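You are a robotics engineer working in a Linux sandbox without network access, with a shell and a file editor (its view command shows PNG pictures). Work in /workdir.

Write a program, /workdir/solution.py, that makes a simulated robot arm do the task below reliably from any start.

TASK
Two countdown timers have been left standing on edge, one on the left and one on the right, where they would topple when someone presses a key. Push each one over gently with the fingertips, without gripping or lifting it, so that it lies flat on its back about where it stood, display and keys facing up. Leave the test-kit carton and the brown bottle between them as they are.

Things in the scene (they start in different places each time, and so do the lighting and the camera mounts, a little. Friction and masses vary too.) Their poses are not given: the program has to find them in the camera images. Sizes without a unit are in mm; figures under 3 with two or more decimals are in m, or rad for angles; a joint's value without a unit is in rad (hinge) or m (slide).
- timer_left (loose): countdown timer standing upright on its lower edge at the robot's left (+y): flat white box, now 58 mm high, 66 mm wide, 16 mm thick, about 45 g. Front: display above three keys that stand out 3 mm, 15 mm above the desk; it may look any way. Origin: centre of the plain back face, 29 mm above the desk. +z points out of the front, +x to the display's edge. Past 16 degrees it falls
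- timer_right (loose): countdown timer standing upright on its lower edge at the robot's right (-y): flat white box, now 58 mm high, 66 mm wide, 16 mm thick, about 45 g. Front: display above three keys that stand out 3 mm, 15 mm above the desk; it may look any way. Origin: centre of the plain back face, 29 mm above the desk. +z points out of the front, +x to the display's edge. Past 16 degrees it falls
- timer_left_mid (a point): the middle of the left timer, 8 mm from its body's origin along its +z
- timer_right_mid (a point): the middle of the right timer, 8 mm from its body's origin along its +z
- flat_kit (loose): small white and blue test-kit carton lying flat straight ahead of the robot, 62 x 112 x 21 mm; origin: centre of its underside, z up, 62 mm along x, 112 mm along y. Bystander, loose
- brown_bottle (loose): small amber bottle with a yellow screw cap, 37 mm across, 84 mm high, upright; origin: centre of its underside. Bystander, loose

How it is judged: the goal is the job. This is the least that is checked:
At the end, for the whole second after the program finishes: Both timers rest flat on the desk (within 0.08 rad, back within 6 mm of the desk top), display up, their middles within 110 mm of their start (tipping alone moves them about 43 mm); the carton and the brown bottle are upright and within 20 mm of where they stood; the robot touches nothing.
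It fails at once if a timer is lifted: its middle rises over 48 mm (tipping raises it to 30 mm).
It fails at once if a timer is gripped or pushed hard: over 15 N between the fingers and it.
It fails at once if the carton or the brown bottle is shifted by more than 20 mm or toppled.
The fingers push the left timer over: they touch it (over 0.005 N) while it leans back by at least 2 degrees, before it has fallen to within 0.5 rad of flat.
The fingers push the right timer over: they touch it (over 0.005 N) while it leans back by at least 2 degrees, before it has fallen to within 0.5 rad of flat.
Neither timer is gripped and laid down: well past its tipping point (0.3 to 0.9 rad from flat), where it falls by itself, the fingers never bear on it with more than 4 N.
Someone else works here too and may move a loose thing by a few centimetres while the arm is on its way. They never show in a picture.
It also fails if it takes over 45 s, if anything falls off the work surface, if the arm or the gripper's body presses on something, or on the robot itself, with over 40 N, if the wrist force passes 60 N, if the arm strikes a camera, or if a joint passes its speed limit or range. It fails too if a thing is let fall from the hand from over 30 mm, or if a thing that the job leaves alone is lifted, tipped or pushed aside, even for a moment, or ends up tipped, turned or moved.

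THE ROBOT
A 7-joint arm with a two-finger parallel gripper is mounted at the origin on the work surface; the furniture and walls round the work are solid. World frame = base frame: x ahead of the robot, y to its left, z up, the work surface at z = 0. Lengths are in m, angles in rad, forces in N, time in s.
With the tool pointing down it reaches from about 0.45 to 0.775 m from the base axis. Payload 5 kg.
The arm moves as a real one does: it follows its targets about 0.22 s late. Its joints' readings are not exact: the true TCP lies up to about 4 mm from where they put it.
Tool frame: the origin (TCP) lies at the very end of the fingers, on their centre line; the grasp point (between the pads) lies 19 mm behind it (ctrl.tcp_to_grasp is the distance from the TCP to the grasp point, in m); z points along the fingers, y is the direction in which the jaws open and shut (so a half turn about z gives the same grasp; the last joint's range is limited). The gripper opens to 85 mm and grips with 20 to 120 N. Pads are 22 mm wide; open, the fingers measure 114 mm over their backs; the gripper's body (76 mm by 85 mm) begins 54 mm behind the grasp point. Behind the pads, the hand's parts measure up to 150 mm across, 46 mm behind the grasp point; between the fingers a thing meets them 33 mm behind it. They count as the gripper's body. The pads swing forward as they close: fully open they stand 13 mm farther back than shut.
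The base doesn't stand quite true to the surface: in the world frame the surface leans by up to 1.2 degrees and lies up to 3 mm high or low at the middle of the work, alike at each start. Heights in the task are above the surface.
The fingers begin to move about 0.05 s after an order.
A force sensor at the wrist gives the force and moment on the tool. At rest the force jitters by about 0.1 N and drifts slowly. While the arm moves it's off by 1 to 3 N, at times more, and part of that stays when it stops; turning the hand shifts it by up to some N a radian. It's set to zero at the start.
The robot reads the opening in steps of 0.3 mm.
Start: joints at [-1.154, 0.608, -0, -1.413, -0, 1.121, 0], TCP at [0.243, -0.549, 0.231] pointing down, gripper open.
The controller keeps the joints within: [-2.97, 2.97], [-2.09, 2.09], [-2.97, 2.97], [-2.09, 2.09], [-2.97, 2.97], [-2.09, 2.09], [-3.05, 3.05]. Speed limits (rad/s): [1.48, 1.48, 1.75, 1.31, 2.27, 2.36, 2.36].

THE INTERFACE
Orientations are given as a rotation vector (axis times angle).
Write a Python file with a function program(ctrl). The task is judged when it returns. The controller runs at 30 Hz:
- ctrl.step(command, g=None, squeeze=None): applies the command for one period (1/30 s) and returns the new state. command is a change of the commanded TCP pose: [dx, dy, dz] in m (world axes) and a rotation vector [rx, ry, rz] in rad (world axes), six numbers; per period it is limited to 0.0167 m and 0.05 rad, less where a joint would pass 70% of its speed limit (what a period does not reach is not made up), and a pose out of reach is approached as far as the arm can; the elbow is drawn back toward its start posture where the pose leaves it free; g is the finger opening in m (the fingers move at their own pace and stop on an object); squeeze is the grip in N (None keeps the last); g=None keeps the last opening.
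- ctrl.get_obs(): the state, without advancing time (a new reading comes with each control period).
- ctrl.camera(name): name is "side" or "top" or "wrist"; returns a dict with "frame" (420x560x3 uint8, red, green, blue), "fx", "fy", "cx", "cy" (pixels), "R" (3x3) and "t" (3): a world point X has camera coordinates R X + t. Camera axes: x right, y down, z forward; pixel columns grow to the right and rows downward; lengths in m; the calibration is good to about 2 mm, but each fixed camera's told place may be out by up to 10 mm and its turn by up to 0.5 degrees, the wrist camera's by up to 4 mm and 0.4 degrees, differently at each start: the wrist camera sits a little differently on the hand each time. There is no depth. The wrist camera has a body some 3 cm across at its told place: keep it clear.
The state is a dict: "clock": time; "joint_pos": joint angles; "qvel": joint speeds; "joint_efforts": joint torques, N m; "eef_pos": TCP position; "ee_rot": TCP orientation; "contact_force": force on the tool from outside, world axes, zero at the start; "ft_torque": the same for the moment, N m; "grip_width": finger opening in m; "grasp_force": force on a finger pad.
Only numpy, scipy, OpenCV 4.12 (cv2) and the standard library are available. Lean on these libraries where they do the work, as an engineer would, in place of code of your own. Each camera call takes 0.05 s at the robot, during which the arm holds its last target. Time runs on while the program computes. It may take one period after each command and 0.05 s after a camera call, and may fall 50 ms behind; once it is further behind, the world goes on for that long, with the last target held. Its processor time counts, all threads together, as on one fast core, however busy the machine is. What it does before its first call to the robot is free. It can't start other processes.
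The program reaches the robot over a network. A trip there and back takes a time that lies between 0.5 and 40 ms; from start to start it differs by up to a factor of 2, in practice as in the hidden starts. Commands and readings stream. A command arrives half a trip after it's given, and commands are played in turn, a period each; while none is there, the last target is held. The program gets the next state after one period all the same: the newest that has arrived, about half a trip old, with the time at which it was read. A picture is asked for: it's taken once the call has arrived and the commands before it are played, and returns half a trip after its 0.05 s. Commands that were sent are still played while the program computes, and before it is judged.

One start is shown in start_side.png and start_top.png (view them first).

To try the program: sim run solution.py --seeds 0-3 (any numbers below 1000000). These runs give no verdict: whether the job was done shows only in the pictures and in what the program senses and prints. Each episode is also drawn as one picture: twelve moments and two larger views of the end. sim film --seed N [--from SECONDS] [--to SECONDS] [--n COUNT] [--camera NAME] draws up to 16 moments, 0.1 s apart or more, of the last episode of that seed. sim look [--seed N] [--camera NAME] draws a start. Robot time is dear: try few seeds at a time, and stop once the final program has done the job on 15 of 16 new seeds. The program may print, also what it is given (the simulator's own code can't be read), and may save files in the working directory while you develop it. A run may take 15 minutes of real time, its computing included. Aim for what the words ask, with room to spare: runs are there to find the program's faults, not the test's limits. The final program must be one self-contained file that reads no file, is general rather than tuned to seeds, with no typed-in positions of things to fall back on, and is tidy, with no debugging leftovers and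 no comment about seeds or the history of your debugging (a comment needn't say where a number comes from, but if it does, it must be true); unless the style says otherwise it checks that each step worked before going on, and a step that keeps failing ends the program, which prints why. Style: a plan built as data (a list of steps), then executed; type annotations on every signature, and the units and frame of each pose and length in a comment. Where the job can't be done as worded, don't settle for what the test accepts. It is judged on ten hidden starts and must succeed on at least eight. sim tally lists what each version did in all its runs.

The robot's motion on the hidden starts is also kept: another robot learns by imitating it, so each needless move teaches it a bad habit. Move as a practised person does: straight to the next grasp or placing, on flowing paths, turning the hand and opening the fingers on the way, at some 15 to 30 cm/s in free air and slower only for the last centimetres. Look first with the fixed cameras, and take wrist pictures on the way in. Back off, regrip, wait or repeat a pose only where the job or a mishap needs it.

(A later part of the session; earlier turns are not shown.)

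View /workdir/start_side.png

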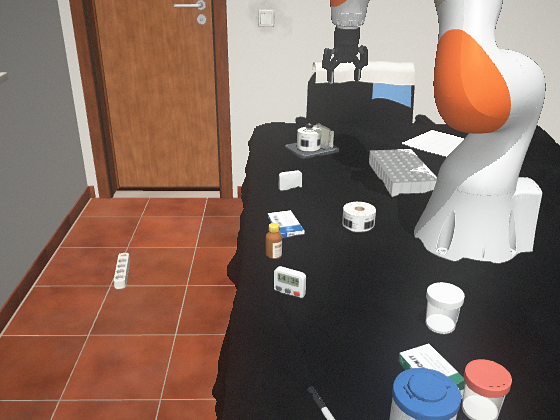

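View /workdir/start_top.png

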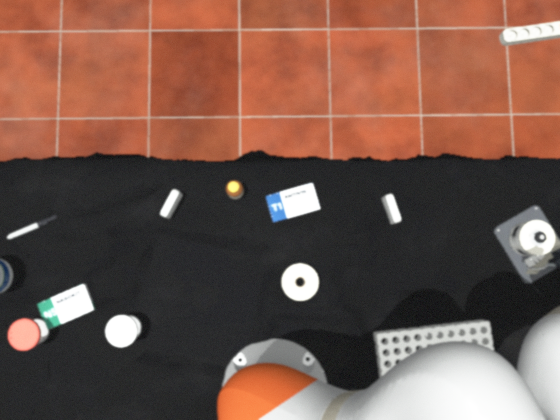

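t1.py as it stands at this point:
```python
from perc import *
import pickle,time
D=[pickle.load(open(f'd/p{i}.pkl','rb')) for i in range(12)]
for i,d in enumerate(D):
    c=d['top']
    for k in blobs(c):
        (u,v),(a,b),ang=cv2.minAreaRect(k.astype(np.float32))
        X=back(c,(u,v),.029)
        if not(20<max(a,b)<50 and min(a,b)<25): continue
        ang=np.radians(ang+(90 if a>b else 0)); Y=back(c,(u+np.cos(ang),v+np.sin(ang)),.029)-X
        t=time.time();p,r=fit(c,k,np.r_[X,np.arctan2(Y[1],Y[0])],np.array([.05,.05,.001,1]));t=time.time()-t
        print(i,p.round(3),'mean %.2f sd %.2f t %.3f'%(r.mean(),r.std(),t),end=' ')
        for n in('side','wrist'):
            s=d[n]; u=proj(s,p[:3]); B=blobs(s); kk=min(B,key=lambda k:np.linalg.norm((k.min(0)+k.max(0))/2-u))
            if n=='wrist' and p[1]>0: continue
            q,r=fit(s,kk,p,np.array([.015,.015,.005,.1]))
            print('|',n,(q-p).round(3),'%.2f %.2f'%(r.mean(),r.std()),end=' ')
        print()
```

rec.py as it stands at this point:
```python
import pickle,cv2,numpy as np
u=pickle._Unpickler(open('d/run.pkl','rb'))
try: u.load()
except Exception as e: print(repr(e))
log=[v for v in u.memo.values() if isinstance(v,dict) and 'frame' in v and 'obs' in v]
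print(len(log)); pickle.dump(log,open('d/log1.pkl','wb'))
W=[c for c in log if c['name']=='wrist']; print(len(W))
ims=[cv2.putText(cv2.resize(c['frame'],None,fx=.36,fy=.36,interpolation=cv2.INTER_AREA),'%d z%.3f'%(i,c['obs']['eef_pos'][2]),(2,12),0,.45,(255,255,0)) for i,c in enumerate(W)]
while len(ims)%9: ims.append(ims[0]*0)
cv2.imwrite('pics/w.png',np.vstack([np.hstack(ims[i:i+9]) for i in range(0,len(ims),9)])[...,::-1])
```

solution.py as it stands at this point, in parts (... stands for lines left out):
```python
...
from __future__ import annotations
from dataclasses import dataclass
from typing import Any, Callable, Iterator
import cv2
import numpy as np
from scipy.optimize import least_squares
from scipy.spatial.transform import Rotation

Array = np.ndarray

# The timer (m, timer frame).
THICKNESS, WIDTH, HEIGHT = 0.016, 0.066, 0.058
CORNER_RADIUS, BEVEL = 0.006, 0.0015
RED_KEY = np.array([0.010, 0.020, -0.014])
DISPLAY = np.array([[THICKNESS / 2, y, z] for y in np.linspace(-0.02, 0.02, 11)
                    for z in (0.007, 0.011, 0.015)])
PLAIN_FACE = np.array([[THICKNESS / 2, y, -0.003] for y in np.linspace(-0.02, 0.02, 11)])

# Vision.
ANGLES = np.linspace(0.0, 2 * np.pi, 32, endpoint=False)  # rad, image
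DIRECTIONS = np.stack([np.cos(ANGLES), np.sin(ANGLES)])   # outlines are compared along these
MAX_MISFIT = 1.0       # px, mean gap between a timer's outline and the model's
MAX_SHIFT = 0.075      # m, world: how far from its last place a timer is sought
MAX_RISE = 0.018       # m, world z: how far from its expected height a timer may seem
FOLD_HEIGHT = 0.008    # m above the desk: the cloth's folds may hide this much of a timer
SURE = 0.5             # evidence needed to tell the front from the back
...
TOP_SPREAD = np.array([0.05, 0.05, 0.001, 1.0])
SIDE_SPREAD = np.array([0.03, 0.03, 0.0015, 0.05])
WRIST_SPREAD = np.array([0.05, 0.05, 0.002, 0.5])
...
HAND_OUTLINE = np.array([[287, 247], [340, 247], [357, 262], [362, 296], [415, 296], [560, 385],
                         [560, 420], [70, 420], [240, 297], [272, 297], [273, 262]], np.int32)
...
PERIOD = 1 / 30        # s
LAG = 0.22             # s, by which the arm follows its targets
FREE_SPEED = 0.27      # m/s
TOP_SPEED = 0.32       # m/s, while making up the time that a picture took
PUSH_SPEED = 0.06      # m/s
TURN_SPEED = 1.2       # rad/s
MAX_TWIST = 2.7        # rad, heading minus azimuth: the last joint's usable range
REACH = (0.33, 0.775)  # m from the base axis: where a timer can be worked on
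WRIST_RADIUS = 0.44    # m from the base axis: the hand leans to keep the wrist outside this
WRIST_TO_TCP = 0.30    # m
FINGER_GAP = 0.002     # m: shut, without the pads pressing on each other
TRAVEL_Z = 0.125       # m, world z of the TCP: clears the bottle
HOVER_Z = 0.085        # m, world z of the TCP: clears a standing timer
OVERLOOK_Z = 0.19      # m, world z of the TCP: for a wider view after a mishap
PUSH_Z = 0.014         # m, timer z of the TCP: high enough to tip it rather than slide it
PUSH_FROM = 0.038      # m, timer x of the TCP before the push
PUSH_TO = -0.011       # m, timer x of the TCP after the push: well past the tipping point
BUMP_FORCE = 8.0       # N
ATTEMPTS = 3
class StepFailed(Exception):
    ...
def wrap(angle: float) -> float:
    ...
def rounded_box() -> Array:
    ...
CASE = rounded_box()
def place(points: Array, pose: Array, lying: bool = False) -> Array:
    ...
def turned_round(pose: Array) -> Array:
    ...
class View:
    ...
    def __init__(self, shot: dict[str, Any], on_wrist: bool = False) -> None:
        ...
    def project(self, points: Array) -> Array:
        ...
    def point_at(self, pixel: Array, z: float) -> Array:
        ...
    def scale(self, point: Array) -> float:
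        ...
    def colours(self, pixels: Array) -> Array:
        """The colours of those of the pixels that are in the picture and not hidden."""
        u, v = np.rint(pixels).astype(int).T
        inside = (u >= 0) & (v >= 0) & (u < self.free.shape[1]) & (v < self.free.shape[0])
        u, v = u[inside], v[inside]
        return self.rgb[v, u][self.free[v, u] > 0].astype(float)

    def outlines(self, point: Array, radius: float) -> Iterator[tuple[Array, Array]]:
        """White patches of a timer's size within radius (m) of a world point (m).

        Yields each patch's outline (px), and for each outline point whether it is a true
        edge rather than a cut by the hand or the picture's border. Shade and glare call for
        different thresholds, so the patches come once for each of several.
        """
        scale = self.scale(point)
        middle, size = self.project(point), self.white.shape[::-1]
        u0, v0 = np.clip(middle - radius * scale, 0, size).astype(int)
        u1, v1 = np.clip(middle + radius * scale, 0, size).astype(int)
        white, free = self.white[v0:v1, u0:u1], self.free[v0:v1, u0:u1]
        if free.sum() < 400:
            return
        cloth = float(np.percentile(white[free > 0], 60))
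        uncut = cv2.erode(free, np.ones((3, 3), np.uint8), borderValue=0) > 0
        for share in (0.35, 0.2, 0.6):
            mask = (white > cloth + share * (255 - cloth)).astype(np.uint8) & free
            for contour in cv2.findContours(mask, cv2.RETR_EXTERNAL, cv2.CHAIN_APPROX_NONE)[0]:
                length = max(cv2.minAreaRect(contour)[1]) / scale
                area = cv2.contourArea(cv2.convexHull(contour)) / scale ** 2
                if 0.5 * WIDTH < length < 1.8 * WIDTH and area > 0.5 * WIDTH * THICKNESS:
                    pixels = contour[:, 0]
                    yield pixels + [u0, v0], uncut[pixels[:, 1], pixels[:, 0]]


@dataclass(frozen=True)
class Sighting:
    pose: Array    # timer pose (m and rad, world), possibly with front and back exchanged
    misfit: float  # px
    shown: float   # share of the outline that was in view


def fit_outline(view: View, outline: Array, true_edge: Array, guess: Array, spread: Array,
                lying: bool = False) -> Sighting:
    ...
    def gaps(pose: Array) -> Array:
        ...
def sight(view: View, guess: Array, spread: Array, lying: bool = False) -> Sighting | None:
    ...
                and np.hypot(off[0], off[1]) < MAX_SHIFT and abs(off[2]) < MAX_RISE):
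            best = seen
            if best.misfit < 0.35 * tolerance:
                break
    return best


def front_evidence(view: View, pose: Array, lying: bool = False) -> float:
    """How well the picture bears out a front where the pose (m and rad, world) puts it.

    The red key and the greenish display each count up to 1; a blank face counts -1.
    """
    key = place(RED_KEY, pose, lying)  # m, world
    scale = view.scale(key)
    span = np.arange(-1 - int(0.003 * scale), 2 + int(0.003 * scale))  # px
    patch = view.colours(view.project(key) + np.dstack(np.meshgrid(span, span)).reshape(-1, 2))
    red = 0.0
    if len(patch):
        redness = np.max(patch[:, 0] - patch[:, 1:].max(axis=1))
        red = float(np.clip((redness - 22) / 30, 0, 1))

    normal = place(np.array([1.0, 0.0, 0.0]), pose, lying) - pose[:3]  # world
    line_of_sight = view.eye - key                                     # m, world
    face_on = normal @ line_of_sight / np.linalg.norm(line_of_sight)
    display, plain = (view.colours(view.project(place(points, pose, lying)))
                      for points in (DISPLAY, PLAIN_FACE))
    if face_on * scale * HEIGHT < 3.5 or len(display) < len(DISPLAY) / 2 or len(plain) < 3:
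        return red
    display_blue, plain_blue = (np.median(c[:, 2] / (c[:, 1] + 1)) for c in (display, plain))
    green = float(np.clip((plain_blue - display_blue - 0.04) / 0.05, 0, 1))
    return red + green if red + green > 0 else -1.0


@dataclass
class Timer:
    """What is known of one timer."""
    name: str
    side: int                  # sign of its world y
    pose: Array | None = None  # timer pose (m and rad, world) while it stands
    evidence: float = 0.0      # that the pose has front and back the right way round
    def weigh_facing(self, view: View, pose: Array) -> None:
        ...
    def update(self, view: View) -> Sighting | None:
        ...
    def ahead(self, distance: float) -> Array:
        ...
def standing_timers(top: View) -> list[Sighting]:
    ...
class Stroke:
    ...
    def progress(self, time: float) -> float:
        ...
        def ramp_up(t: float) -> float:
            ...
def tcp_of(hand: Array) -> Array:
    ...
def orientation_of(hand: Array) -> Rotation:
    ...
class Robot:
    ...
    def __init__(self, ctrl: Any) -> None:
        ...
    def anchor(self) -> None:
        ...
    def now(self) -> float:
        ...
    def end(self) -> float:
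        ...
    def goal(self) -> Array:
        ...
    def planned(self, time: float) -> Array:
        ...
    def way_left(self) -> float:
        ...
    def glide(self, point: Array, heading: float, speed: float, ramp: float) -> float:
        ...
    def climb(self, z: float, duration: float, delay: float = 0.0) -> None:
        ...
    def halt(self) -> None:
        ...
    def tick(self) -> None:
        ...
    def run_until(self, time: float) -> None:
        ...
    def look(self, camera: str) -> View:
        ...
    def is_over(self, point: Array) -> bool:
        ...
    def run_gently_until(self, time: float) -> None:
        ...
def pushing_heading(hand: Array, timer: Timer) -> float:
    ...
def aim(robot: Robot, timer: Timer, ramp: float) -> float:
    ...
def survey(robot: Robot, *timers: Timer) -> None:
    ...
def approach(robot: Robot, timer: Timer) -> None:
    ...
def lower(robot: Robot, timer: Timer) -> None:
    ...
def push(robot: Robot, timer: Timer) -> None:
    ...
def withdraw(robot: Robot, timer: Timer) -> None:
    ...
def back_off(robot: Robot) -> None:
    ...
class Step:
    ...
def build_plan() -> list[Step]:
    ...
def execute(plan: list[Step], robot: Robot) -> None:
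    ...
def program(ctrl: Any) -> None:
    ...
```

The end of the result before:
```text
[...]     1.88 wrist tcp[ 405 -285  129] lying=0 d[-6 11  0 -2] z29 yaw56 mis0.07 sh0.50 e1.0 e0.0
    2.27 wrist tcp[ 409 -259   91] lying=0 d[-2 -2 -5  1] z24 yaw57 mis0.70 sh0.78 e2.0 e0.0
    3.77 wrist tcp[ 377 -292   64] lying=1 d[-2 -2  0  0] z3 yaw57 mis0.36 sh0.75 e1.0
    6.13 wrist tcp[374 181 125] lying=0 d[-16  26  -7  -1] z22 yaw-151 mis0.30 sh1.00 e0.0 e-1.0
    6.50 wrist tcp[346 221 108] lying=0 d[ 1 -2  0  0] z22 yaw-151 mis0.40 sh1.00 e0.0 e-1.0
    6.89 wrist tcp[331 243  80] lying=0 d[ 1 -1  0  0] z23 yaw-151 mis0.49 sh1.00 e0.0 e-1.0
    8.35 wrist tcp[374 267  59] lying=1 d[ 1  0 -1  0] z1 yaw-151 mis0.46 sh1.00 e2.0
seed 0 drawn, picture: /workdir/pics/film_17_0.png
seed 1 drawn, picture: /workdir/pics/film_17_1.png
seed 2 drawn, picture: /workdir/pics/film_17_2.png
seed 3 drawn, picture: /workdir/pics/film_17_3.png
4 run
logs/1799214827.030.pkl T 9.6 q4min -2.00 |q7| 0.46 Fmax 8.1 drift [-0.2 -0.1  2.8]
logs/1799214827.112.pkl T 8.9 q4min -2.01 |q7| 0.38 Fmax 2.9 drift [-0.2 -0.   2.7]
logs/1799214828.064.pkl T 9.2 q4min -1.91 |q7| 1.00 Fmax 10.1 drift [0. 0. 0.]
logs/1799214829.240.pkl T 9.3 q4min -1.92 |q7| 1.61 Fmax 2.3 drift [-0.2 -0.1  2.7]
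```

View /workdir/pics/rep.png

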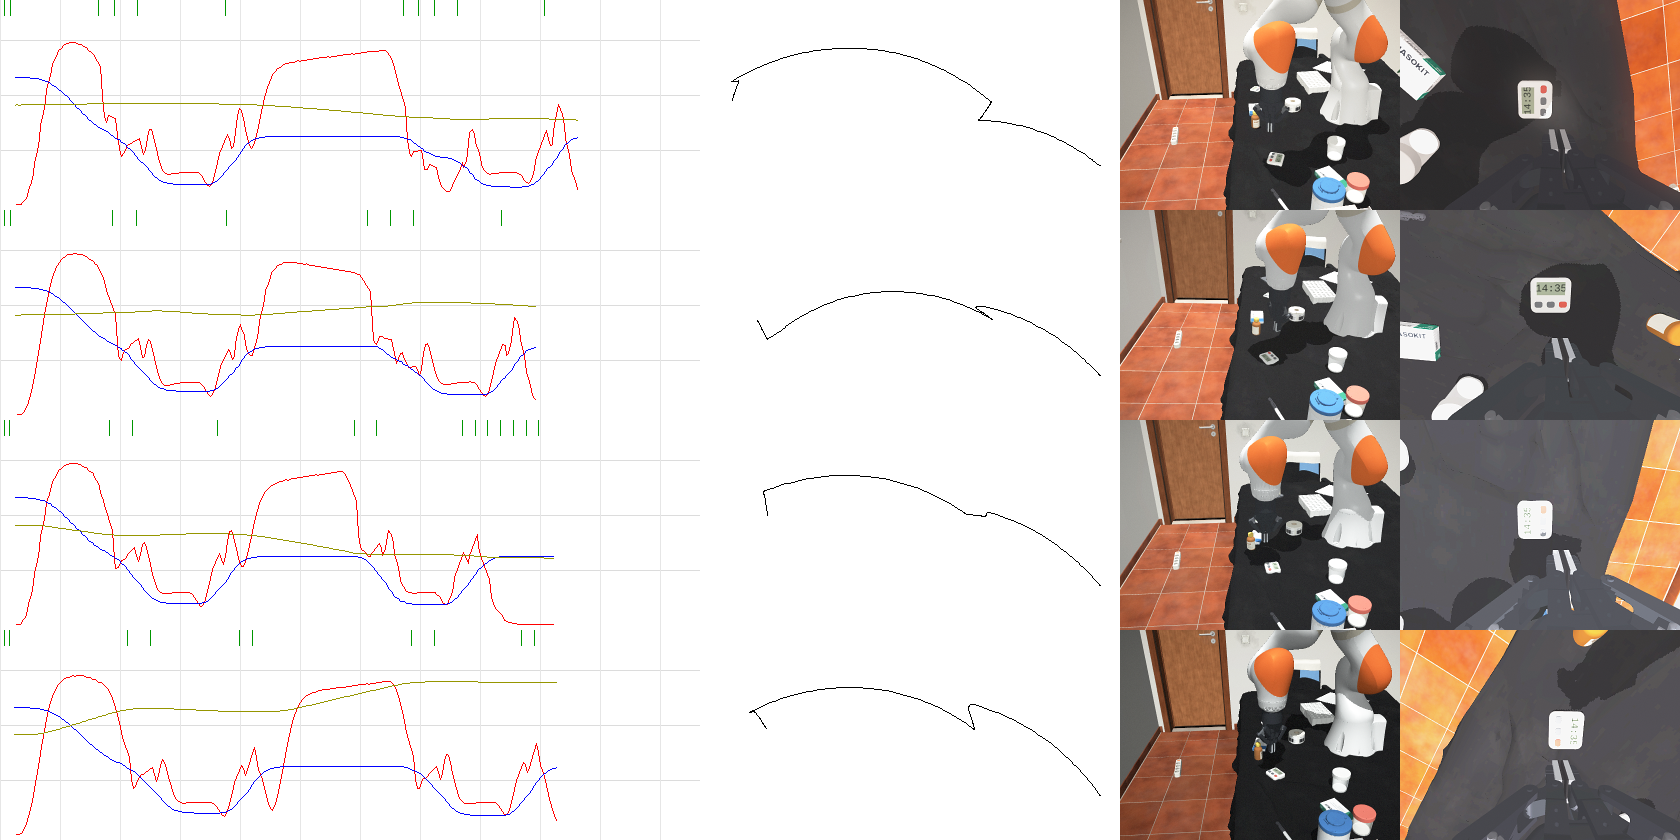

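```bash
cd /workdir; cat > t4.py <<'E'
import pickle,glob,sys,cv2,numpy as np
F=sorted(glob.glob('logs/*.pkl'))[-4:]
ims=[]
for f in F:
    L=pickle.load(open(f,'rb')); S=L['steps']
    print(f)
    for i,(c,o) in enumerate(S):
        if np.linalg.norm(o['contact_force'])>2.8: print('  %.2f'%o['clock'],o['eef_pos'].round(3),o['contact_force'].round(1),S[i-1][1]['contact_force'].round(1),S[i+1][1]['contact_force'].round(1),o['grip_width'],o['grasp_force'])
    W=[c for c in L['shots'] if c['name']=='wrist'][:7]
    ims+= [c['frame'][110:320,180:440] for c in W]
cv2.imwrite('pics/w.png',np.vstack([np.hstack(ims[i:i+7]) for i in range(0,28,7)])[...,::-1])
E
python t4.py
```

View /workdir/pics/w.png

```text
logs/1799214827.030.pkl
  1.68 [ 0.348 -0.305  0.139] [ 0.6  3.6 -0.6] [ 1.1  1.6 -0.2] [ 1.   3.2 -1.1] 0.00204 0.0
  1.71 [ 0.349 -0.298  0.137] [ 1.   3.2 -1.1] [ 0.6  3.6 -0.6] [ 0.5  2.2 -0.3] 0.00204 0.0
  1.93 [ 0.351 -0.267  0.121] [ 1.9  2.9 -0.9] [0.6 1.7 1.4] [ 1.2  3.  -0.7] 0.00204 0.0
  1.97 [ 0.351 -0.264  0.119] [ 1.2  3.  -0.7] [ 1.9  2.9 -0.9] [1.1 2.7 0.5] 0.00204 0.0
  2.00 [ 0.352 -0.262  0.117] [1.1 2.7 0.5] [ 1.2  3.  -0.7] [1.1 2.6 1.1] 0.00204 0.0
  2.03 [ 0.352 -0.26   0.114] [1.1 2.6 1.1] [1.1 2.7 0.5] [1.1 2.3 0.7] 0.00204 0.0
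  3.92 [ 0.394 -0.289  0.081] [ 0.4  1.5 -3. ] [ 0.8  1.4 -1.8] [ 0.4  1.5 -2. ] 0.00204 0.0
  4.53 [ 0.434 -0.238  0.125] [2.3 1.9 0.5] [1.  2.1 0.5] [1.8 1.5 0.7] 0.00204 0.0
  4.62 [ 0.447 -0.218  0.125] [2.5 1.9 0.2] [1.5 1.3 0.7] [ 2.2  1.6 -0.1] 0.00204 0.0
  4.83 [ 0.472 -0.173  0.125] [ 1.6  2.9 -0.5] [1.  2.2 0.3] [1.7 3.1 0.2] 0.00204 0.0
  4.86 [ 0.476 -0.166  0.125] [1.7 3.1 0.2] [ 1.6  2.9 -0.5] [ 1.7  2.5 -0.4] 0.00204 0.0
  4.89 [ 0.479 -0.158  0.125] [ 1.7  2.5 -0.4] [1.7 3.1 0.2] [ 1.3  2.9 -0.6] 0.00204 0.0
  4.92 [ 0.483 -0.15   0.125] [ 1.3  2.9 -0.6] [ 1.7  2.5 -0.4] [0.6 2.1 0.1] 0.00204 0.0
  4.99 [ 0.489 -0.134  0.125] [1.1 2.6 0.7] [0.6 2.1 0.1] [1.2 2.5 0.1] 0.00204 0.0
  5.03 [ 0.492 -0.125  0.125] [1.2 2.5 0.1] [1.1 2.6 0.7] [0.5 3.2 0. ] 0.00204 0.0
  5.06 [ 0.495 -0.117  0.125] [0.5 3.2 0. ] [1.2 2.5 0.1] [1.1 3.4 0.2] 0.00204 0.0
  5.09 [ 0.498 -0.109  0.125] [1.1 3.4 0.2] [0.5 3.2 0. ] [1.7 2.8 0.3] 0.00204 0.0
  5.12 [ 0.501 -0.1    0.125] [1.7 2.8 0.3] [1.1 3.4 0.2] [1.2 2.5 0.2] 0.00204 0.0
  5.19 [ 0.506 -0.083  0.125] [1.5 3.2 0.8] [1.2 2.5 0.2] [1.5 4.2 0.1] 0.00204 0.0
  5.22 [ 0.508 -0.075  0.125] [1.5 4.2 0.1] [1.5 3.2 0.8] [ 1.3  4.3 -1.4] 0.00204 0.0
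  5.26 [ 0.51  -0.066  0.125] [ 1.3  4.3 -1.4] [1.5 4.2 0.1] [ 0.9  3.  -0.1] 0.00204 0.0
  5.29 [ 0.512 -0.057  0.125] [ 0.9  3.  -0.1] [ 1.3  4.3 -1.4] [0.5 3.4 0.4] 0.00204 0.0
  5.33 [ 0.514 -0.049  0.125] [0.5 3.4 0.4] [ 0.9  3.  -0.1] [1.2 2.9 0. ] 0.00204 0.0
  5.36 [ 0.515 -0.04   0.125] [1.2 2.9 0. ] [0.5 3.4 0.4] [ 0.5  3.6 -0.8] 0.00204 0.0
  5.39 [ 0.517 -0.031  0.125] [ 0.5  3.6 -0.8] [1.2 2.9 0. ] [ 1.1  3.7 -0.9] 0.00204 0.0
  5.42 [ 0.518 -0.022  0.125] [ 1.1  3.7 -0.9] [ 0.5  3.6 -0.8] [ 1.2  4.  -0. ] 0.00204 0.0
  5.46 [ 0.519 -0.013  0.125] [ 1.2  4.  -0. ] [ 1.1  3.7 -0.9] [1.4 4.2 0.1] 0.00204 0.0
  5.49 [ 0.52  -0.004  0.125] [1.4 4.2 0.1] [ 1.2  4.  -0. ] [1.5 4.  0.6] 0.00204 0.0
  5.53 [0.521 0.004 0.125] [1.5 4.  0.6] [1.4 4.2 0.1] [2.3 4.1 0.4] 0.00204 0.0
  5.56 [0.522 0.013 0.125] [2.3 4.1 0.4] [1.5 4.  0.6] [ 1.4  4.9 -0.3] 0.00204 0.0
  5.59 [0.523 0.022 0.125] [ 1.4  4.9 -0.3] [2.3 4.1 0.4] [0.6 4.9 0. ] 0.00204 0.0
  5.62 [0.523 0.031 0.125] [0.6 4.9 0. ] [ 1.4  4.9 -0.3] [ 1.4  4.3 -0.2] 0.00204 0.0
  5.66 [0.523 0.041 0.125] [ 1.4  4.3 -0.2] [0.6 4.9 0. ] [ 0.6  4.3 -0.6] 0.00204 0.0
  5.69 [0.523 0.05  0.125] [ 0.6  4.3 -0.6] [ 1.4  4.3 -0.2] [ 0.6  4.9 -0.5] 0.00204 0.0
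  5.72 [0.523 0.059 0.125] [ 0.6  4.9 -0.5] [ 0.6  4.3 -0.6] [ 0.4  5.1 -0.3] 0.00204 0.0
  5.76 [0.523 0.068 0.125] [ 0.4  5.1 -0.3] [ 0.6  4.9 -0.5] [ 0.7  5.1 -0.5] 0.00204 0.0
  5.79 [0.523 0.077 0.125] [ 0.7  5.1 -0.5] [ 0.4  5.1 -0.3] [ 0.3  5.  -0.2] 0.00204 0.0
  5.83 [0.522 0.086 0.125] [ 0.3  5.  -0.2] [ 0.7  5.1 -0.5] [0.8 4.7 0.2] 0.00204 0.0
  5.86 [0.521 0.095 0.125] [0.8 4.7 0.2] [ 0.3  5.  -0.2] [ 0.3  4.9 -0.5] 0.00204 0.0
  5.89 [0.521 0.104 0.125] [ 0.3  4.9 -0.5] [0.8 4.7 0.2] [-0.   5.3 -0.8] 0.00204 0.0
  5.92 [0.52  0.113 0.125] [-0.   5.3 -0.8] [ 0.3  4.9 -0.5] [-0.3  4.8 -0.6] 0.00204 0.0
  5.96 [0.518 0.122 0.125] [-0.3  4.8 -0.6] [-0.   5.3 -0.8] [-0.4  4.3  0.1] 0.00204 0.0
  5.99 [0.517 0.132 0.125] [-0.4  4.3  0.1] [-0.3  4.8 -0.6] [0.5 5.  0.2] 0.00204 0.0
  6.03 [0.516 0.141 0.125] [0.5 5.  0.2] [-0.4  4.3  0.1] [0.5 4.6 0.9] 0.00204 0.0
  6.06 [0.514 0.15  0.125] [0.5 4.6 0.9] [0.5 5.  0.2] [0.3 5.6 0.2] 0.00204 0.0
  6.09 [0.512 0.159 0.125] [0.3 5.6 0.2] [0.5 4.6 0.9] [ 0.3  5.7 -0. ] 0.00204 0.0
  6.12 [0.51  0.168 0.125] [ 0.3  5.7 -0. ] [0.3 5.6 0.2] [ 0.7  5.6 -0.4] 0.00204 0.0
  6.16 [0.508 0.177 0.125] [ 0.7  5.6 -0.4] [ 0.3  5.7 -0. ] [0.  6.3 0.1] 0.00204 0.0
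  6.19 [0.506 0.186 0.125] [0.  6.3 0.1] [ 0.7  5.6 -0.4] [-0.3  6.3  0.4] 0.00204 0.0
  6.22 [0.503 0.195 0.125] [-0.3  6.3  0.4] [0.  6.3 0.1] [0.1 6.  0.8] 0.00204 0.0
  6.26 [0.501 0.204 0.125] [0.1 6.  0.8] [-0.3  6.3  0.4] [ 0.4  5.2 -0.1] 0.00204 0.0
  6.29 [0.498 0.213 0.125] [ 0.4  5.2 -0.1] [0.1 6.  0.8] [-0.8  5.3 -0.7] 0.00204 0.0
  6.33 [0.495 0.222 0.125] [-0.8  5.3 -0.7] [ 0.4  5.2 -0.1] [-0.6  6.  -0.3] 0.00204 0.0
  6.36 [0.492 0.231 0.125] [-0.6  6.  -0.3] [-0.8  5.3 -0.7] [-0.7  6.2 -0.1] 0.00204 0.0
  6.39 [0.489 0.239 0.125] [-0.7  6.2 -0.1] [-0.6  6.  -0.3] [0.2 6.4 0.4] 0.00204 0.0
  6.42 [0.485 0.248 0.125] [0.2 6.4 0.4] [-0.7  6.2 -0.1] [-0.6  5.8 -0.4] 0.00204 0.0
  6.46 [0.482 0.257 0.125] [-0.6  5.8 -0.4] [0.2 6.4 0.4] [-0.7  5.7 -0.5] 0.00204 0.0
  6.49 [0.478 0.265 0.125] [-0.7  5.7 -0.5] [-0.6  5.8 -0.4] [-0.8  6.   0.1] 0.00204 0.0
  6.53 [0.474 0.273 0.125] [-0.8  6.   0.1] [-0.7  5.7 -0.5] [-1.5  7.   0.5] 0.00204 0.0
  6.56 [0.471 0.281 0.125] [-1.5  7.   0.5] [-0.8  6.   0.1] [-1.7  6.5  0.1] 0.00204 0.0
  6.59 [0.467 0.288 0.125] [-1.7  6.5  0.1] [-1.5  7.   0.5] [-1.2  6.7  0.1] 0.00204 0.0
  6.62 [0.464 0.295 0.124] [-1.2  6.7  0.1] [-1.7  6.5  0.1] [-2.   7.1  0.2] 0.00204 0.0
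  6.76 [0.453 0.315 0.12 ] [-2.   7.1  0.2] [-1.2  6.7  0.1] [-2.5  7.  -0.8] 0.00204 0.0
  6.79 [0.451 0.319 0.119] [-2.5  7.  -0.8] [-2.   7.1  0.2] [-2.2  6.6  0.6] 0.00204 0.0
  6.83 [0.449 0.321 0.118] [-2.2  6.6  0.6] [-2.5  7.  -0.8] [-1.6  6.8  1.7] 0.00204 0.0
  6.86 [0.448 0.324 0.117] [-1.6  6.8  1.7] [-2.2  6.6  0.6] [-1.7  6.1  0.9] 0.00204 0.0
  6.89 [0.447 0.325 0.114] [-1.7  6.1  0.9] [-1.6  6.8  1.7] [-1.8  6.  -0.8] 0.00204 0.0
  7.02 [0.445 0.329 0.103] [-1.8  6.  -0.8] [-1.7  6.1  0.9] [-1.4  5.8 -1.1] 0.00204 0.0
  7.05 [0.444 0.329 0.1  ] [-1.4  5.8 -1.1] [-1.8  6.  -0.8] [-1.9  6.9  0.1] 0.00204 0.0
  7.08 [0.444 0.329 0.098] [-1.9  6.9  0.1] [-1.4  5.8 -1.1] [-2.3  7.8  0.3] 0.00204 0.0
  7.12 [0.444 0.328 0.096] [-2.3  7.8  0.3] [-1.9  6.9  0.1] [-1.7  7.  -0.2] 0.00204 0.0
  7.15 [0.444 0.327 0.094] [-1.7  7.  -0.2] [-2.3  7.8  0.3] [-1.4  4.8 -0.6] 0.00204 0.0
  7.28 [0.445 0.32  0.088] [-1.4  4.8 -0.6] [-1.7  7.  -0.2] [-1.8  5.1 -0.2] 0.00204 0.0
  7.31 [0.445 0.319 0.088] [-1.8  5.1 -0.2] [-1.4  4.8 -0.6] [-1.9  5.4 -0.2] 0.00204 0.0
  7.34 [0.445 0.317 0.087] [-1.9  5.4 -0.2] [-1.8  5.1 -0.2] [-1.8  5.5 -0. ] 0.00204 0.0
  7.38 [0.445 0.316 0.086] [-1.8  5.5 -0. ] [-1.9  5.4 -0.2] [-1.8  5.3  0.1] 0.00204 0.0
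  7.41 [0.445 0.316 0.086] [-1.8  5.3  0.1] [-1.8  5.5 -0. ] [-1.7  5.6  0.4] 0.00204 0.0
  7.44 [0.445 0.315 0.086] [-1.7  5.6  0.4] [-1.8  5.3  0.1] [-1.6  5.5  0.8] 0.00204 0.0
  7.47 [0.445 0.314 0.085] [-1.6  5.5  0.8] [-1.7  5.6  0.4] [-1.7  5.3  0.9] 0.00204 0.0
  7.51 [0.445 0.314 0.084] [-1.7  5.3  0.9] [-1.6  5.5  0.8] [-1.9  5.6  1. ] 0.00204 0.0
  7.54 [0.446 0.313 0.083] [-1.9  5.6  1. ] [-1.7  5.3  0.9] [-1.6  5.  -0.3] 0.00204 0.0
  7.67 [0.446 0.312 0.075] [-1.6  5.  -0.3] [-1.9  5.6  1. ] [-1.7  5.4 -0.5] 0.00204 0.0
  7.70 [0.446 0.312 0.073] [-1.7  5.4 -0.5] [-1.6  5.  -0.3] [-1.9  5.3  1.3] 0.00204 0.0
  7.73 [0.446 0.312 0.07 ] [-1.9  5.3  1.3] [-1.7  5.4 -0.5] [-1.6  5.2  2.6] 0.00204 0.0
  7.77 [0.446 0.312 0.068] [-1.6  5.2  2.6] [-1.9  5.3  1.3] [-1.9  5.5  2.3] 0.00204 0.0
  7.80 [0.446 0.312 0.064] [-1.9  5.5  2.3] [-1.6  5.2  2.6] [-1.9  6.1  1. ] 0.00204 0.0
  7.83 [0.446 0.312 0.06 ] [-1.9  6.1  1. ] [-1.9  5.5  2.3] [-1.6  5.7 -0.6] 0.00204 0.0
  7.87 [0.446 0.312 0.055] [-1.6  5.7 -0.6] [-1.9  6.1  1. ] [-1.4  5.5 -0.7] 0.00204 0.0
  7.90 [0.445 0.312 0.051] [-1.4  5.5 -0.7] [-1.6  5.7 -0.6] [-1.2  5.2 -0.6] 0.00204 0.0
  7.93 [0.445 0.312 0.047] [-1.2  5.2 -0.6] [-1.4  5.5 -0.7] [-0.8  5.7 -1. ] 0.00204 0.0
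  7.97 [0.444 0.312 0.044] [-0.8  5.7 -1. ] [-1.2  5.2 -0.6] [-1.5  5.7 -0.8] 0.00204 0.0
  8.00 [0.443 0.313 0.041] [-1.5  5.7 -0.8] [-0.8  5.7 -1. ] [-1.5  5.9 -0.9] 0.00204 0.0
  8.03 [0.442 0.313 0.039] [-1.5  5.9 -0.9] [-1.5  5.7 -0.8] [-1.7  6.2 -0.7] 0.00204 0.0
  8.07 [0.44  0.314 0.038] [-1.7  6.2 -0.7] [-1.5  5.9 -0.9] [-1.6  5.7 -0.3] 0.00204 0.0
  8.10 [0.439 0.314 0.036] [-1.6  5.7 -0.3] [-1.7  6.2 -0.7] [-1.2  5.8 -0.3] 0.00204 0.0
  8.13 [0.437 0.315 0.035] [-1.2  5.8 -0.3] [-1.6  5.7 -0.3] [-1.3  5.5 -0.3] 0.00204 0.0
  8.17 [0.436 0.315 0.035] [-1.3  5.5 -0.3] [-1.2  5.8 -0.3] [-1.4  6.1 -0.4] 0.00204 0.0
  8.20 [0.434 0.316 0.034] [-1.4  6.1 -0.4] [-1.3  5.5 -0.3] [-1.5  5.9 -0.4] 0.00204 0.0008072809578152373
  8.23 [0.432 0.317 0.034] [-1.5  5.9 -0.4] [-1.4  6.1 -0.4] [-1.7  5.7 -0.2] 0.00204 0.045891617046436295
  8.27 [0.431 0.317 0.033] [-1.7  5.7 -0.2] [-1.5  5.9 -0.4] [-1.7  6.   0.3] 0.00204 0.026910690794466063
  8.30 [0.429 0.318 0.033] [-1.7  6.   0.3] [-1.7  5.7 -0.2] [-1.6  5.6  0. ] 0.00204 0.025381279410794377
  8.33 [0.427 0.319 0.033] [-1.6  5.6  0. ] [-1.7  6.   0.3] [-1.7  5.7  0.2] 0.00204 0.01589440435054712
  8.37 [0.425 0.319 0.033] [-1.7  5.7  0.2] [-1.6  5.6  0. ] [-1.3  5.7  0.2] 0.00204 0.009272598690586165
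  8.40 [0.423 0.32  0.033] [-1.3  5.7  0.2] [-1.7  5.7  0.2] [-1.4  5.9 -0.1] 0.00204 0.0017600534738448914
  8.43 [0.421 0.321 0.033] [-1.4  5.9 -0.1] [-1.3  5.7  0.2] [-1.4  5.7 -0.2] 0.00204 0.0
  8.47 [0.42  0.321 0.033] [-1.4  5.7 -0.2] [-1.4  5.9 -0.1] [-1.4  5.7 -0.1] 0.00204 0.0
  8.50 [0.418 0.322 0.033] [-1.4  5.7 -0.1] [-1.4  5.7 -0.2] [-1.8  5.8 -0. ] 0.00204 0.0
  8.53 [0.416 0.323 0.033] [-1.8  5.8 -0. ] [-1.4  5.7 -0.1] [-1.6  5.8 -0.2] 0.00204 0.0
  8.57 [0.414 0.323 0.033] [-1.6  5.8 -0.2] [-1.8  5.8 -0. ] [-1.8  6.2 -0.2] 0.00204 0.0
  8.60 [0.412 0.324 0.033] [-1.8  6.2 -0.2] [-1.6  5.8 -0.2] [-1.8  6.  -0. ] 0.00204 0.0
  8.63 [0.41  0.324 0.033] [-1.8  6.  -0. ] [-1.8  6.2 -0.2] [-2.   5.9 -0.2] 0.00204 0.0
  8.67 [0.409 0.325 0.033] [-2.   5.9 -0.2] [-1.8  6.  -0. ] [-1.9  5.8 -0.5] 0.00204 0.0
  8.70 [0.407 0.326 0.033] [-1.9  5.8 -0.5] [-2.   5.9 -0.2] [-1.7  5.7 -0.6] 0.00204 0.0
  8.73 [0.405 0.326 0.033] [-1.7  5.7 -0.6] [-1.9  5.8 -0.5] [-1.8  5.8 -0.6] 0.00204 0.0
  8.77 [0.404 0.326 0.033] [-1.8  5.8 -0.6] [-1.7  5.7 -0.6] [-1.9  5.7 -0.8] 0.00204 0.0
  8.80 [0.403 0.327 0.034] [-1.9  5.7 -0.8] [-1.8  5.8 -0.6] [-1.8  5.7 -0.9] 0.00204 0.0
  8.83 [0.402 0.327 0.035] [-1.8  5.7 -0.9] [-1.9  5.7 -0.8] [-2.   5.6 -1. ] 0.00204 0.0
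  8.87 [0.402 0.327 0.037] [-2.   5.6 -1. ] [-1.8  5.7 -0.9] [-2.1  5.5 -1.6] 0.00204 0.0
  8.90 [0.401 0.327 0.039] [-2.1  5.5 -1.6] [-2.   5.6 -1. ] [-2.2  5.9 -1.7] 0.00204 0.0
  8.93 [0.401 0.327 0.041] [-2.2  5.9 -1.7] [-2.1  5.5 -1.6] [-1.9  5.5 -1.3] 0.00204 0.0
  8.97 [0.4   0.327 0.045] [-1.9  5.5 -1.3] [-2.2  5.9 -1.7] [-1.6  5.4  1. ] 0.00204 0.0
  9.10 [0.4   0.328 0.063] [-1.6  5.4  1. ] [-1.9  5.5 -1.3] [-1.7  5.9  1.6] 0.00204 0.0
  9.13 [0.4   0.328 0.067] [-1.7  5.9  1.6] [-1.6  5.4  1. ] [-1.6  5.8 -0.2] 0.00204 0.0
  9.17 [0.4   0.328 0.07 ] [-1.6  5.8 -0.2] [-1.7  5.9  1.6] [-1.3  5.9 -1.3] 0.00204 0.0
  9.20 [0.4   0.328 0.074] [-1.3  5.9 -1.3] [-1.6  5.8 -0.2] [-1.4  5.7 -1.8] 0.00204 0.0
  9.23 [0.4   0.328 0.079] [-1.4  5.7 -1.8] [-1.3  5.9 -1.3] [-1.7  5.9 -1.3] 0.00204 0.0
  9.27 [0.4   0.328 0.084] [-1.7  5.9 -1.3] [-1.4  5.7 -1.8] [-1.2  6.1  0.2] 0.00204 0.0
  9.30 [0.4   0.328 0.09 ] [-1.2  6.1  0.2] [-1.7  5.9 -1.3] [-1.6  5.6  1.1] 0.00204 0.0
  9.33 [0.4   0.328 0.096] [-1.6  5.6  1.1] [-1.2  6.1  0.2] [-1.6  5.3  1.3] 0.00204 0.0
  9.37 [0.4   0.328 0.102] [-1.6  5.3  1.3] [-1.6  5.6  1.1] [-1.8  6.   1. ] 0.00204 0.0
  9.40 [0.4   0.328 0.106] [-1.8  6.   1. ] [-1.6  5.3  1.3] [-1.6  5.9  1.6] 0.00204 0.0
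  9.43 [0.4   0.328 0.11 ] [-1.6  5.9  1.6] [-1.8  6.   1. ] [-1.8  6.   1.1] 0.00204 0.0
  9.47 [0.4   0.328 0.114] [-1.8  6.   1.1] [-1.6  5.9  1.6] [-1.6  5.8  0.8] 0.00204 0.0
  9.50 [0.4   0.328 0.116] [-1.6  5.8  0.8] [-1.8  6.   1.1] [-1.8  5.8  0.8] 0.00204 0.0
  9.53 [0.4   0.328 0.118] [-1.8  5.8  0.8] [-1.6  5.8  0.8] [-1.5  5.9  0.9] 0.00204 0.0
  9.57 [0.4   0.328 0.12 ] [-1.5  5.9  0.9] [-1.8  5.8  0.8] [-1.6  6.   0.7] 0.00204 0.0
  9.60 [0.4   0.328 0.121] [-1.6  6.   0.7] [-1.5  5.9  0.9] [-1.7  5.7  0.4] 0.00204 0.0
Traceback (most recent call last):
  File "/workdir/t4.py", line 8, in <module>
    if np.linalg.norm(o['contact_force'])>2.8: print('  %.2f'%o['clock'],o['eef_pos'].round(3),o['contact_force'].round(1),S[i-1][1]['contact_force'].round(1),S[i+1][1]['contact_force'].round(1),o['grip_width'],o['grasp_force'])
                                                                                                                                                               ~^^^^^
IndexError: list index out of range
```

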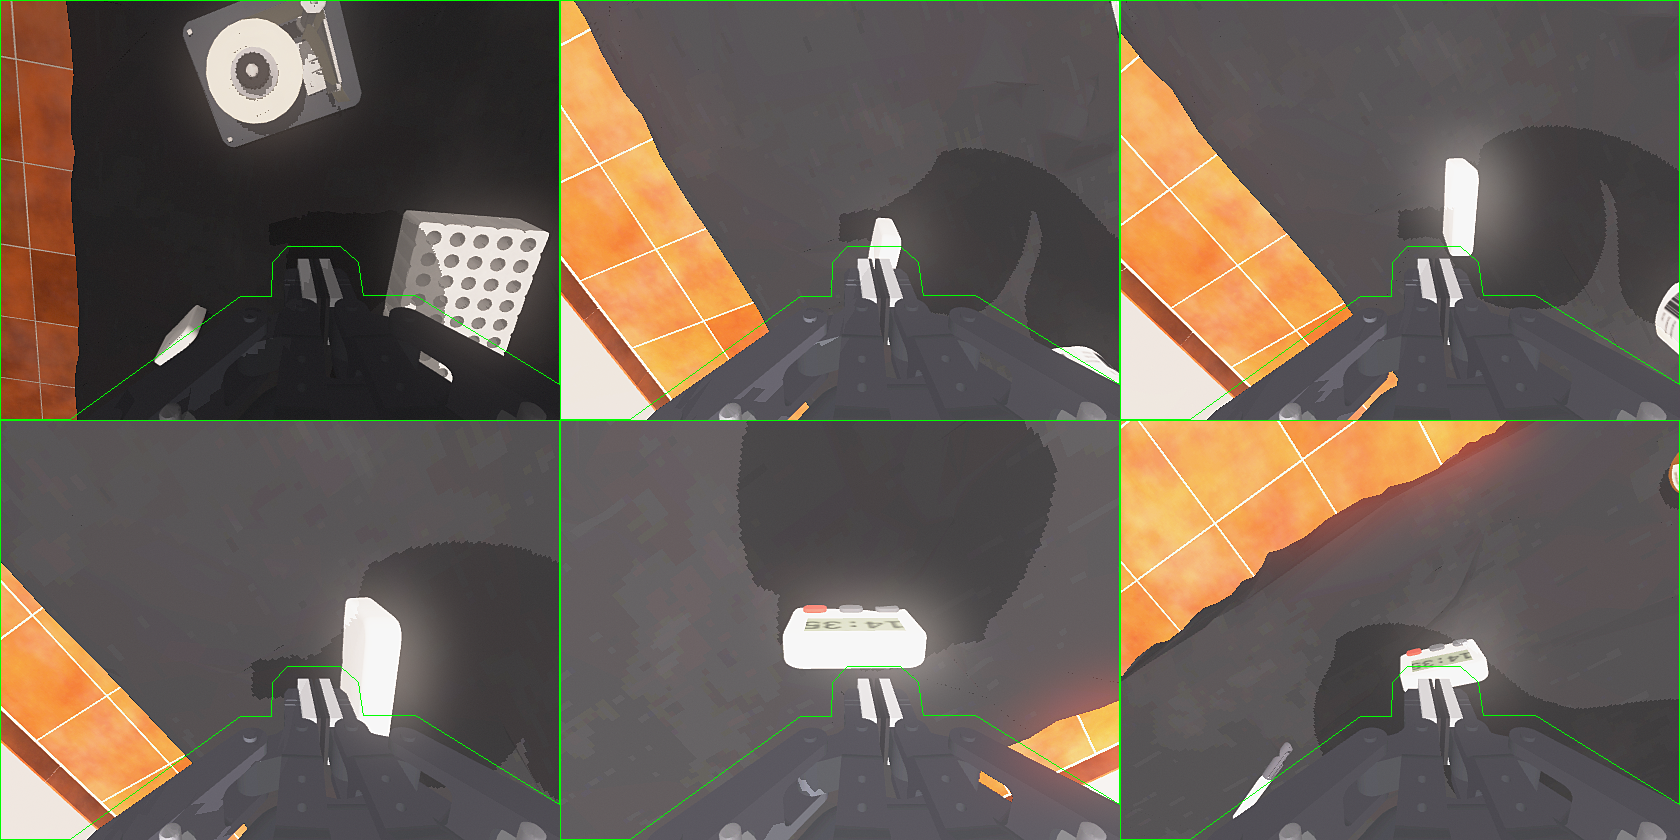

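```bash
cd /workdir; sed -i '/enumerate(S)/d; /contact_force/d' t4.py; python t4.py; python - <<'E'
import pickle,glob,numpy as np
for f in sorted(glob.glob('logs/*.pkl')):
    S=pickle.load(open(f,'rb'))['steps']
    P=np.array([o['eef_pos'] for c,o in S]);F=np.array([o['contact_force'] for c,o in S])
    low=np.where(P[:,2]<.12)[0]
    print(max(np.linalg.norm(F[i:i+25]-F[i],axis=1).max() for i in low if P[min(i+25,len(P)-1),2]<.06))
E
```

View /workdir/pics/w.png

```text
logs/1799214827.030.pkl
logs/1799214827.112.pkl
logs/1799214828.064.pkl
logs/1799214829.240.pkl
3.9985394194798944
4.029654104365763
3.630182867772734
3.8200482853664135
```

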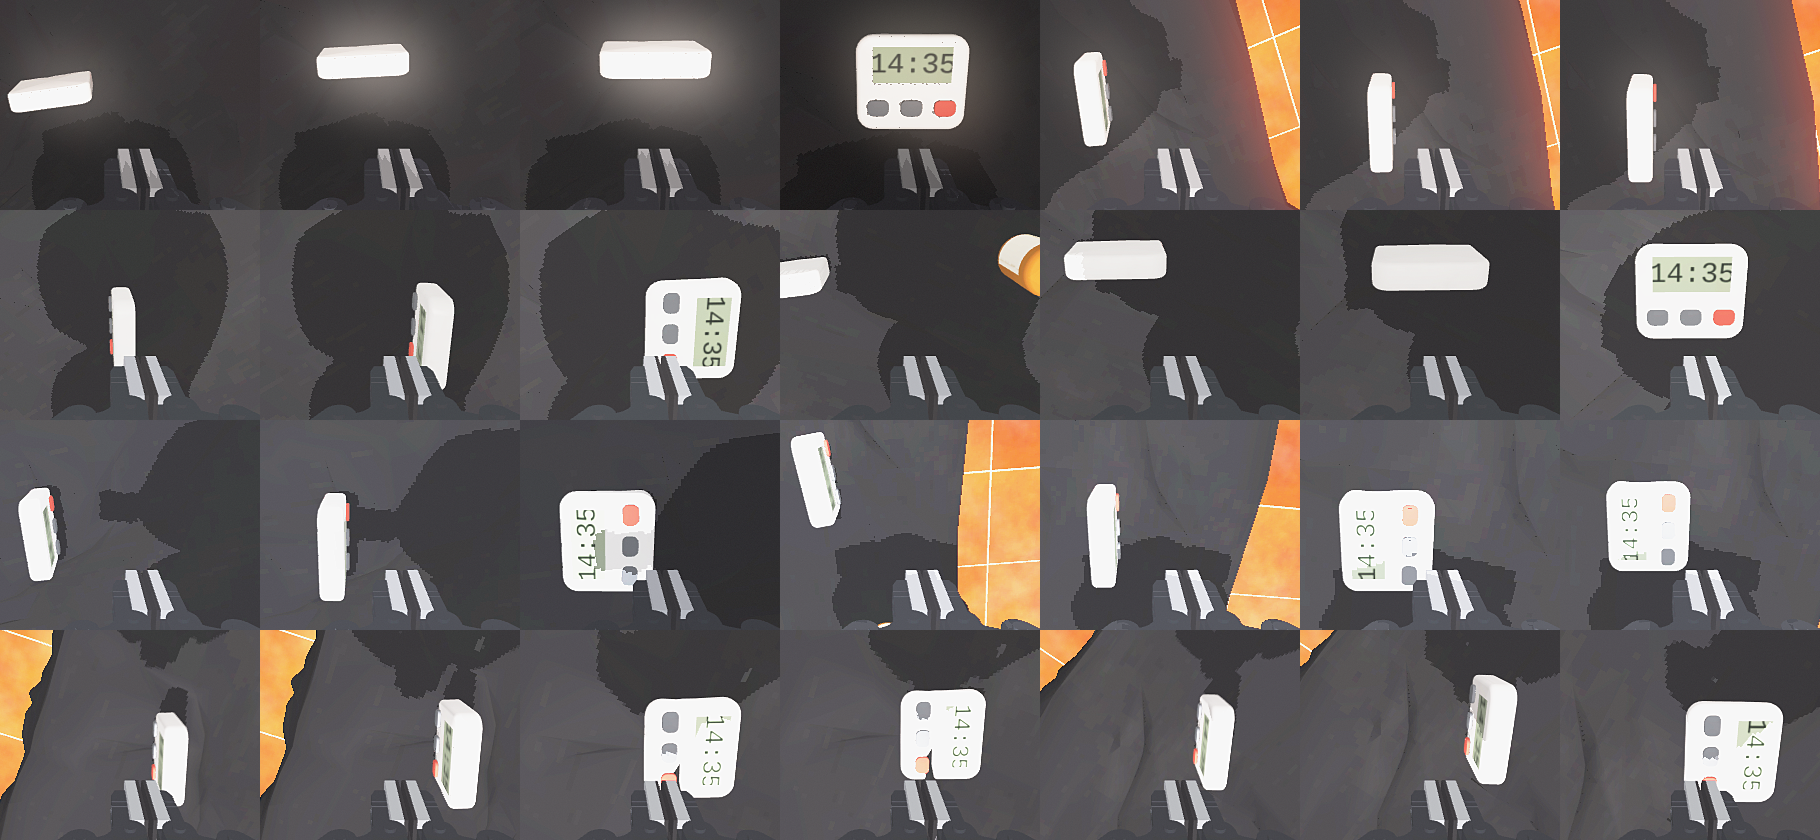

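```bash
cd /workdir; python - <<'E'
s=open('solution.py').read()
def rep(a,b):
    global s
    assert s.count(a)==1,a
    s=s.replace(a,b)
rep('''np.linspace(-0.02, 0.02, 11)
                    for z in (0.007, 0.011, 0.015)])''','''np.linspace(-0.02, 0.02, 41)
                    for z in np.linspace(0.007, 0.015, 9)])''')
i=s.index('def front_evidence'); j=s.index('@dataclass\nclass Timer')
s=s[:i]+'''def front_evidence(view: View, pose: Array, lying: bool = False) -> float:
    """How well the picture bears out a front where the pose (m and rad, world) puts it.

    The red key and the green display each count up to 1; a blank face counts -1. Both are
    judged against their surroundings, as the light tints the case and may wash out the display.
    """
    key = place(RED_KEY, pose, lying)  # m, world
    at_key, around_key = view.patch(key, 0.004), view.patch(key, 0.014)
    red = 0.0
    if len(at_key) and len(around_key):
        redness = np.max(tint(at_key, 0)) - np.median(tint(around_key, 0))
        red = float(np.clip((redness - 18) / 20, 0, 1))

    normal = place(np.array([1.0, 0.0, 0.0]), pose, lying) - pose[:3]  # world
    line_of_sight = view.eye - key                                     # m, world
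    face_on = normal @ line_of_sight / np.linalg.norm(line_of_sight)
    face_size = face_on * view.scale(key) * HEIGHT                     # px
    display, plain = (view.colours(view.project(place(points, pose, lying)))
                      for points in (DISPLAY, PLAIN_FACE))
    if face_size < 3.5 or len(display) < len(DISPLAY) / 2 or len(plain) < 3:
        return red
    greenness = np.percentile(tint(display, 1), 92) - np.median(tint(plain, 1))
    green = float(np.clip((greenness - 4) / 4, 0, 1))
    if DEBUG: print('   [r%.0f g%.1f]'%(redness if len(at_key) else -99,greenness),end='')
    return -1.0 if red + green == 0 and len(at_key) else red + green


'''+s[j:]
rep('''def front_evidence''','''def tint(colours: Array, channel: int) -> Array:
    """By how much one channel of each colour exceeds the mean of the other two."""
    return 1.5 * (colours[:, channel] - colours.mean(axis=1))


def front_evidence''')
rep('''    def outlines(self''','''    def patch(self, point: Array, radius: float) -> Array:
        """The colours seen within about a radius (m) of a world point (m)."""
        span = np.linspace(-1, 1, 9) * radius * self.scale(point)  # px
        return self.colours(self.project(point) + np.dstack(np.meshgrid(span, span)).reshape(-1, 2))

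    def outlines(self''')
open('exp.py','w').write(s+'\nDEBUG=1\n')
open('solution.py','w').write(''.join(l for l in s.splitlines(True) if 'DEBUG' not in l))
E
cat > t5.py <<'E'
from exp import *
import pickle,glob
def ev(v,p,ly=False):
    a=front_evidence(v,p,ly); print(' %.1f /'%a,end=''); b=front_evidence(v,turned_round(p),ly) if not ly else 0; print(' %.1f'%b,end=' |')
D=[pickle.load(open(f'd/p{i}.pkl','rb')) for i in range(12)]
for i,d in enumerate(D):
    top,side=View(d['top']),View(d['side']); F=standing_timers(top)
    for sg in(1,-1):
        s=[s for s in F if s.pose[1]*sg>0][0]; q=sight(side,s.pose,SIDE_SPREAD)
        print(i,sg,'top',end='');ev(top,s.pose)
        if q: print('side',end='');ev(side,q.pose)
        print()
for f in sorted(glob.glob('logs/*.pkl')):
    L=pickle.load(open(f,'rb')); F=standing_timers(View(L['shots'][1]))
    for c in L['shots'][2:]:
        if c['name']!='wrist': continue
        v=View(c,True); s=[s for s in F if s.pose[1]*c['obs']['eef_pos'][1]>0][0]
        q=sight(v,s.pose,WRIST_SPREAD)
        if q: print('stand',end='');ev(v,q.pose);print();last=q.pose;continue
        for p in(last,turned_round(last)):
            q=sight(v,np.r_[place(np.array([-.037,0,-.021]),p),p[3]],WRIST_SPREAD,True)
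            if q and np.linalg.norm(q.pose[:3]-place(np.array([-.037,0,-.021]),p))<.02: print('lying',end='');ev(v,q.pose,True);print()
log=pickle.load(open('d/log1.pkl','rb'));W=[c for c in log if c['name']=='wrist']
for c in W[44:56:2]:
    v=View(c,True);print('facedown',end='');ev(v,np.array([.3538,-.269,.006,-.57]),True);print()
E
python t5.py
```

```text
0 1 top 0.0 / 0.0 |side 0.0 /   [r127 g10.0] 2.0 |
0 -1 top 0.0 /   [r2 g1.0] -1.0 |side 0.0 /   [r2 g1.0] -1.0 |
1 1 top   [r2 g2.0] -1.0 / 0.0 |side 0.0 /   [r148 g13.0] 2.0 |
1 -1 top 0.0 / 1.0 |side 0.0 /   [r137 g10.0] 2.0 |
2 1 top 0.0 / 1.0 |side   [r2 g3.5] -1.0 / 1.0 |
2 -1 top   [r45 g1.0] 1.0 / 0.0 |side   [r109 g10.0] 2.0 / 0.0 |
3 1 top 1.0 / 0.0 |side 0.0 /   [r4 g2.0] -1.0 |
3 -1 top 0.0 /   [r69 g1.0] 1.0 |side 0.0 /   [r125 g12.0] 2.0 |
4 1 top   [r1 g0.5] -1.0 / 0.0 |side 0.0 /   [r139 g10.5] 2.0 |
4 -1 top 0.0 /   [r68 g1.3] 1.0 |side 0.0 /   [r95 g11.5] 2.0 |
5 1 top 0.0 /   [r2 g1.5] -1.0 |side   [r123 g10.8] 2.0 / 0.0 |
5 -1 top 0.0 / 0.6 |side 0.0 /   [r102 g8.0] 2.0 |
6 1 top 0.0 / 0.0 |side   [r138 g13.5] 2.0 / 0.0 |
6 -1 top   [r46 g0.5] 1.0 / 0.0 |side   [r123 g13.5] 2.0 / 0.0 |
7 1 top   [r3 g1.5] -1.0 / 0.0 |side 0.0 /   [r144 g10.5] 2.0 |
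7 -1 top   [r2 g0.5] -1.0 / 0.0 |side   [r2 g2.0] -1.0 / 0.0 |
8 1 top 0.0 /   [r51 g2.0] 1.0 |side   [r6 g2.5] -1.0 / 0.0 |
8 -1 top   [r74 g1.5] 1.0 / 0.0 |side   [r104 g10.5] 2.0 / 0.0 |
9 1 top 0.0 /   [r59 g1.0] 1.0 |side   [r3 g1.5] -1.0 / 0.0 |
9 -1 top   [r2 g1.5] -1.0 / 0.0 |side   [r2 g3.0] -1.0 / 0.0 |
10 1 top   [r2 g1.5] -1.0 / 0.0 |side 0.0 /   [r105 g9.5] 2.0 |
10 -1 top   [r2 g2.0] -1.0 / 0.0 |side   [r3 g1.5] -1.0 / 0.0 |
11 1 top 0.0 / 0.0 |side 0.0 /   [r140 g12.0] 2.0 |
11 -1 top 0.0 / 1.0 |side 0.0 /   [r136 g16.5] 2.0 |
stand 0.0 /   [r12 g1.5] -1.0 |
stand 0.0 /   [r8 g0.5] -1.0 |
stand 0.0 /   [r8 g1.0] -1.0 |
lying   [r138 g18.0] 2.0 / 0.0 |
stand 0.0 /   [r138 g12.0] 2.0 |
stand 0.0 / 1.0 |
stand 0.0 / 1.0 |
stand 0.0 / 1.0 |
lying   [r109 g16.8] 2.0 / 0.0 |
stand 0.0 / 1.0 |
stand 0.0 /   [r139 g18.0] 2.0 |
lying   [r-99 g20.5] 1.0 / 0.0 |
stand 0.0 /   [r4 g1.5] -1.0 |
stand 0.0 /   [r5 g0.5] -1.0 |
stand 0.0 /   [r5 g1.0] -1.0 |
lying   [r144 g20.0] 2.0 / 0.0 |
stand   [r154 g21.0] 2.0 / 0.0 |
stand 1.0 / 0.0 |
lying   [r126 g22.5] 2.0 / 0.0 |
stand 0.0 /   [r150 g20.5] 2.0 |
stand 0.0 /   [r68 g20.5] 2.0 |
lying   [r64 g22.5] 2.0 / 0.0 |
lying   [r62 g22.0] 2.0 / 0.0 |
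lying   [r51 g27.0] 2.0 / 0.0 |
lying   [r59 g25.5] 2.0 / 0.0 |
lying   [r64 g25.5] 2.0 / 0.0 |
lying   [r52 g26.5] 2.0 / 0.0 |
stand 0.0 /   [r-99 g19.2] 1.0 |
stand 0.0 /   [r154 g19.5] 2.0 |
lying   [r-99 g23.8] 1.0 / 0.0 |
lying   [r62 g25.5] 2.0 / 0.0 |
stand 0.0 /   [r155 g20.5] 2.0 |
stand 0.0 /   [r151 g20.0] 2.0 |
lying   [r-99 g23.0] 1.0 / 0.0 |
lying   [r108 g25.3] 2.0 / 0.0 |
facedown   [r2 g1.0] -1.0 / 0.0 |
facedown   [r1 g1.0] -1.0 / 0.0 |
facedown   [r1 g0.5] -1.0 / 0.0 |
facedown   [r2 g0.5] -1.0 / 0.0 |
facedown   [r2 g0.5] -1.0 / 0.0 |
facedown   [r0 g0.5] -1.0 / 0.0 |
```

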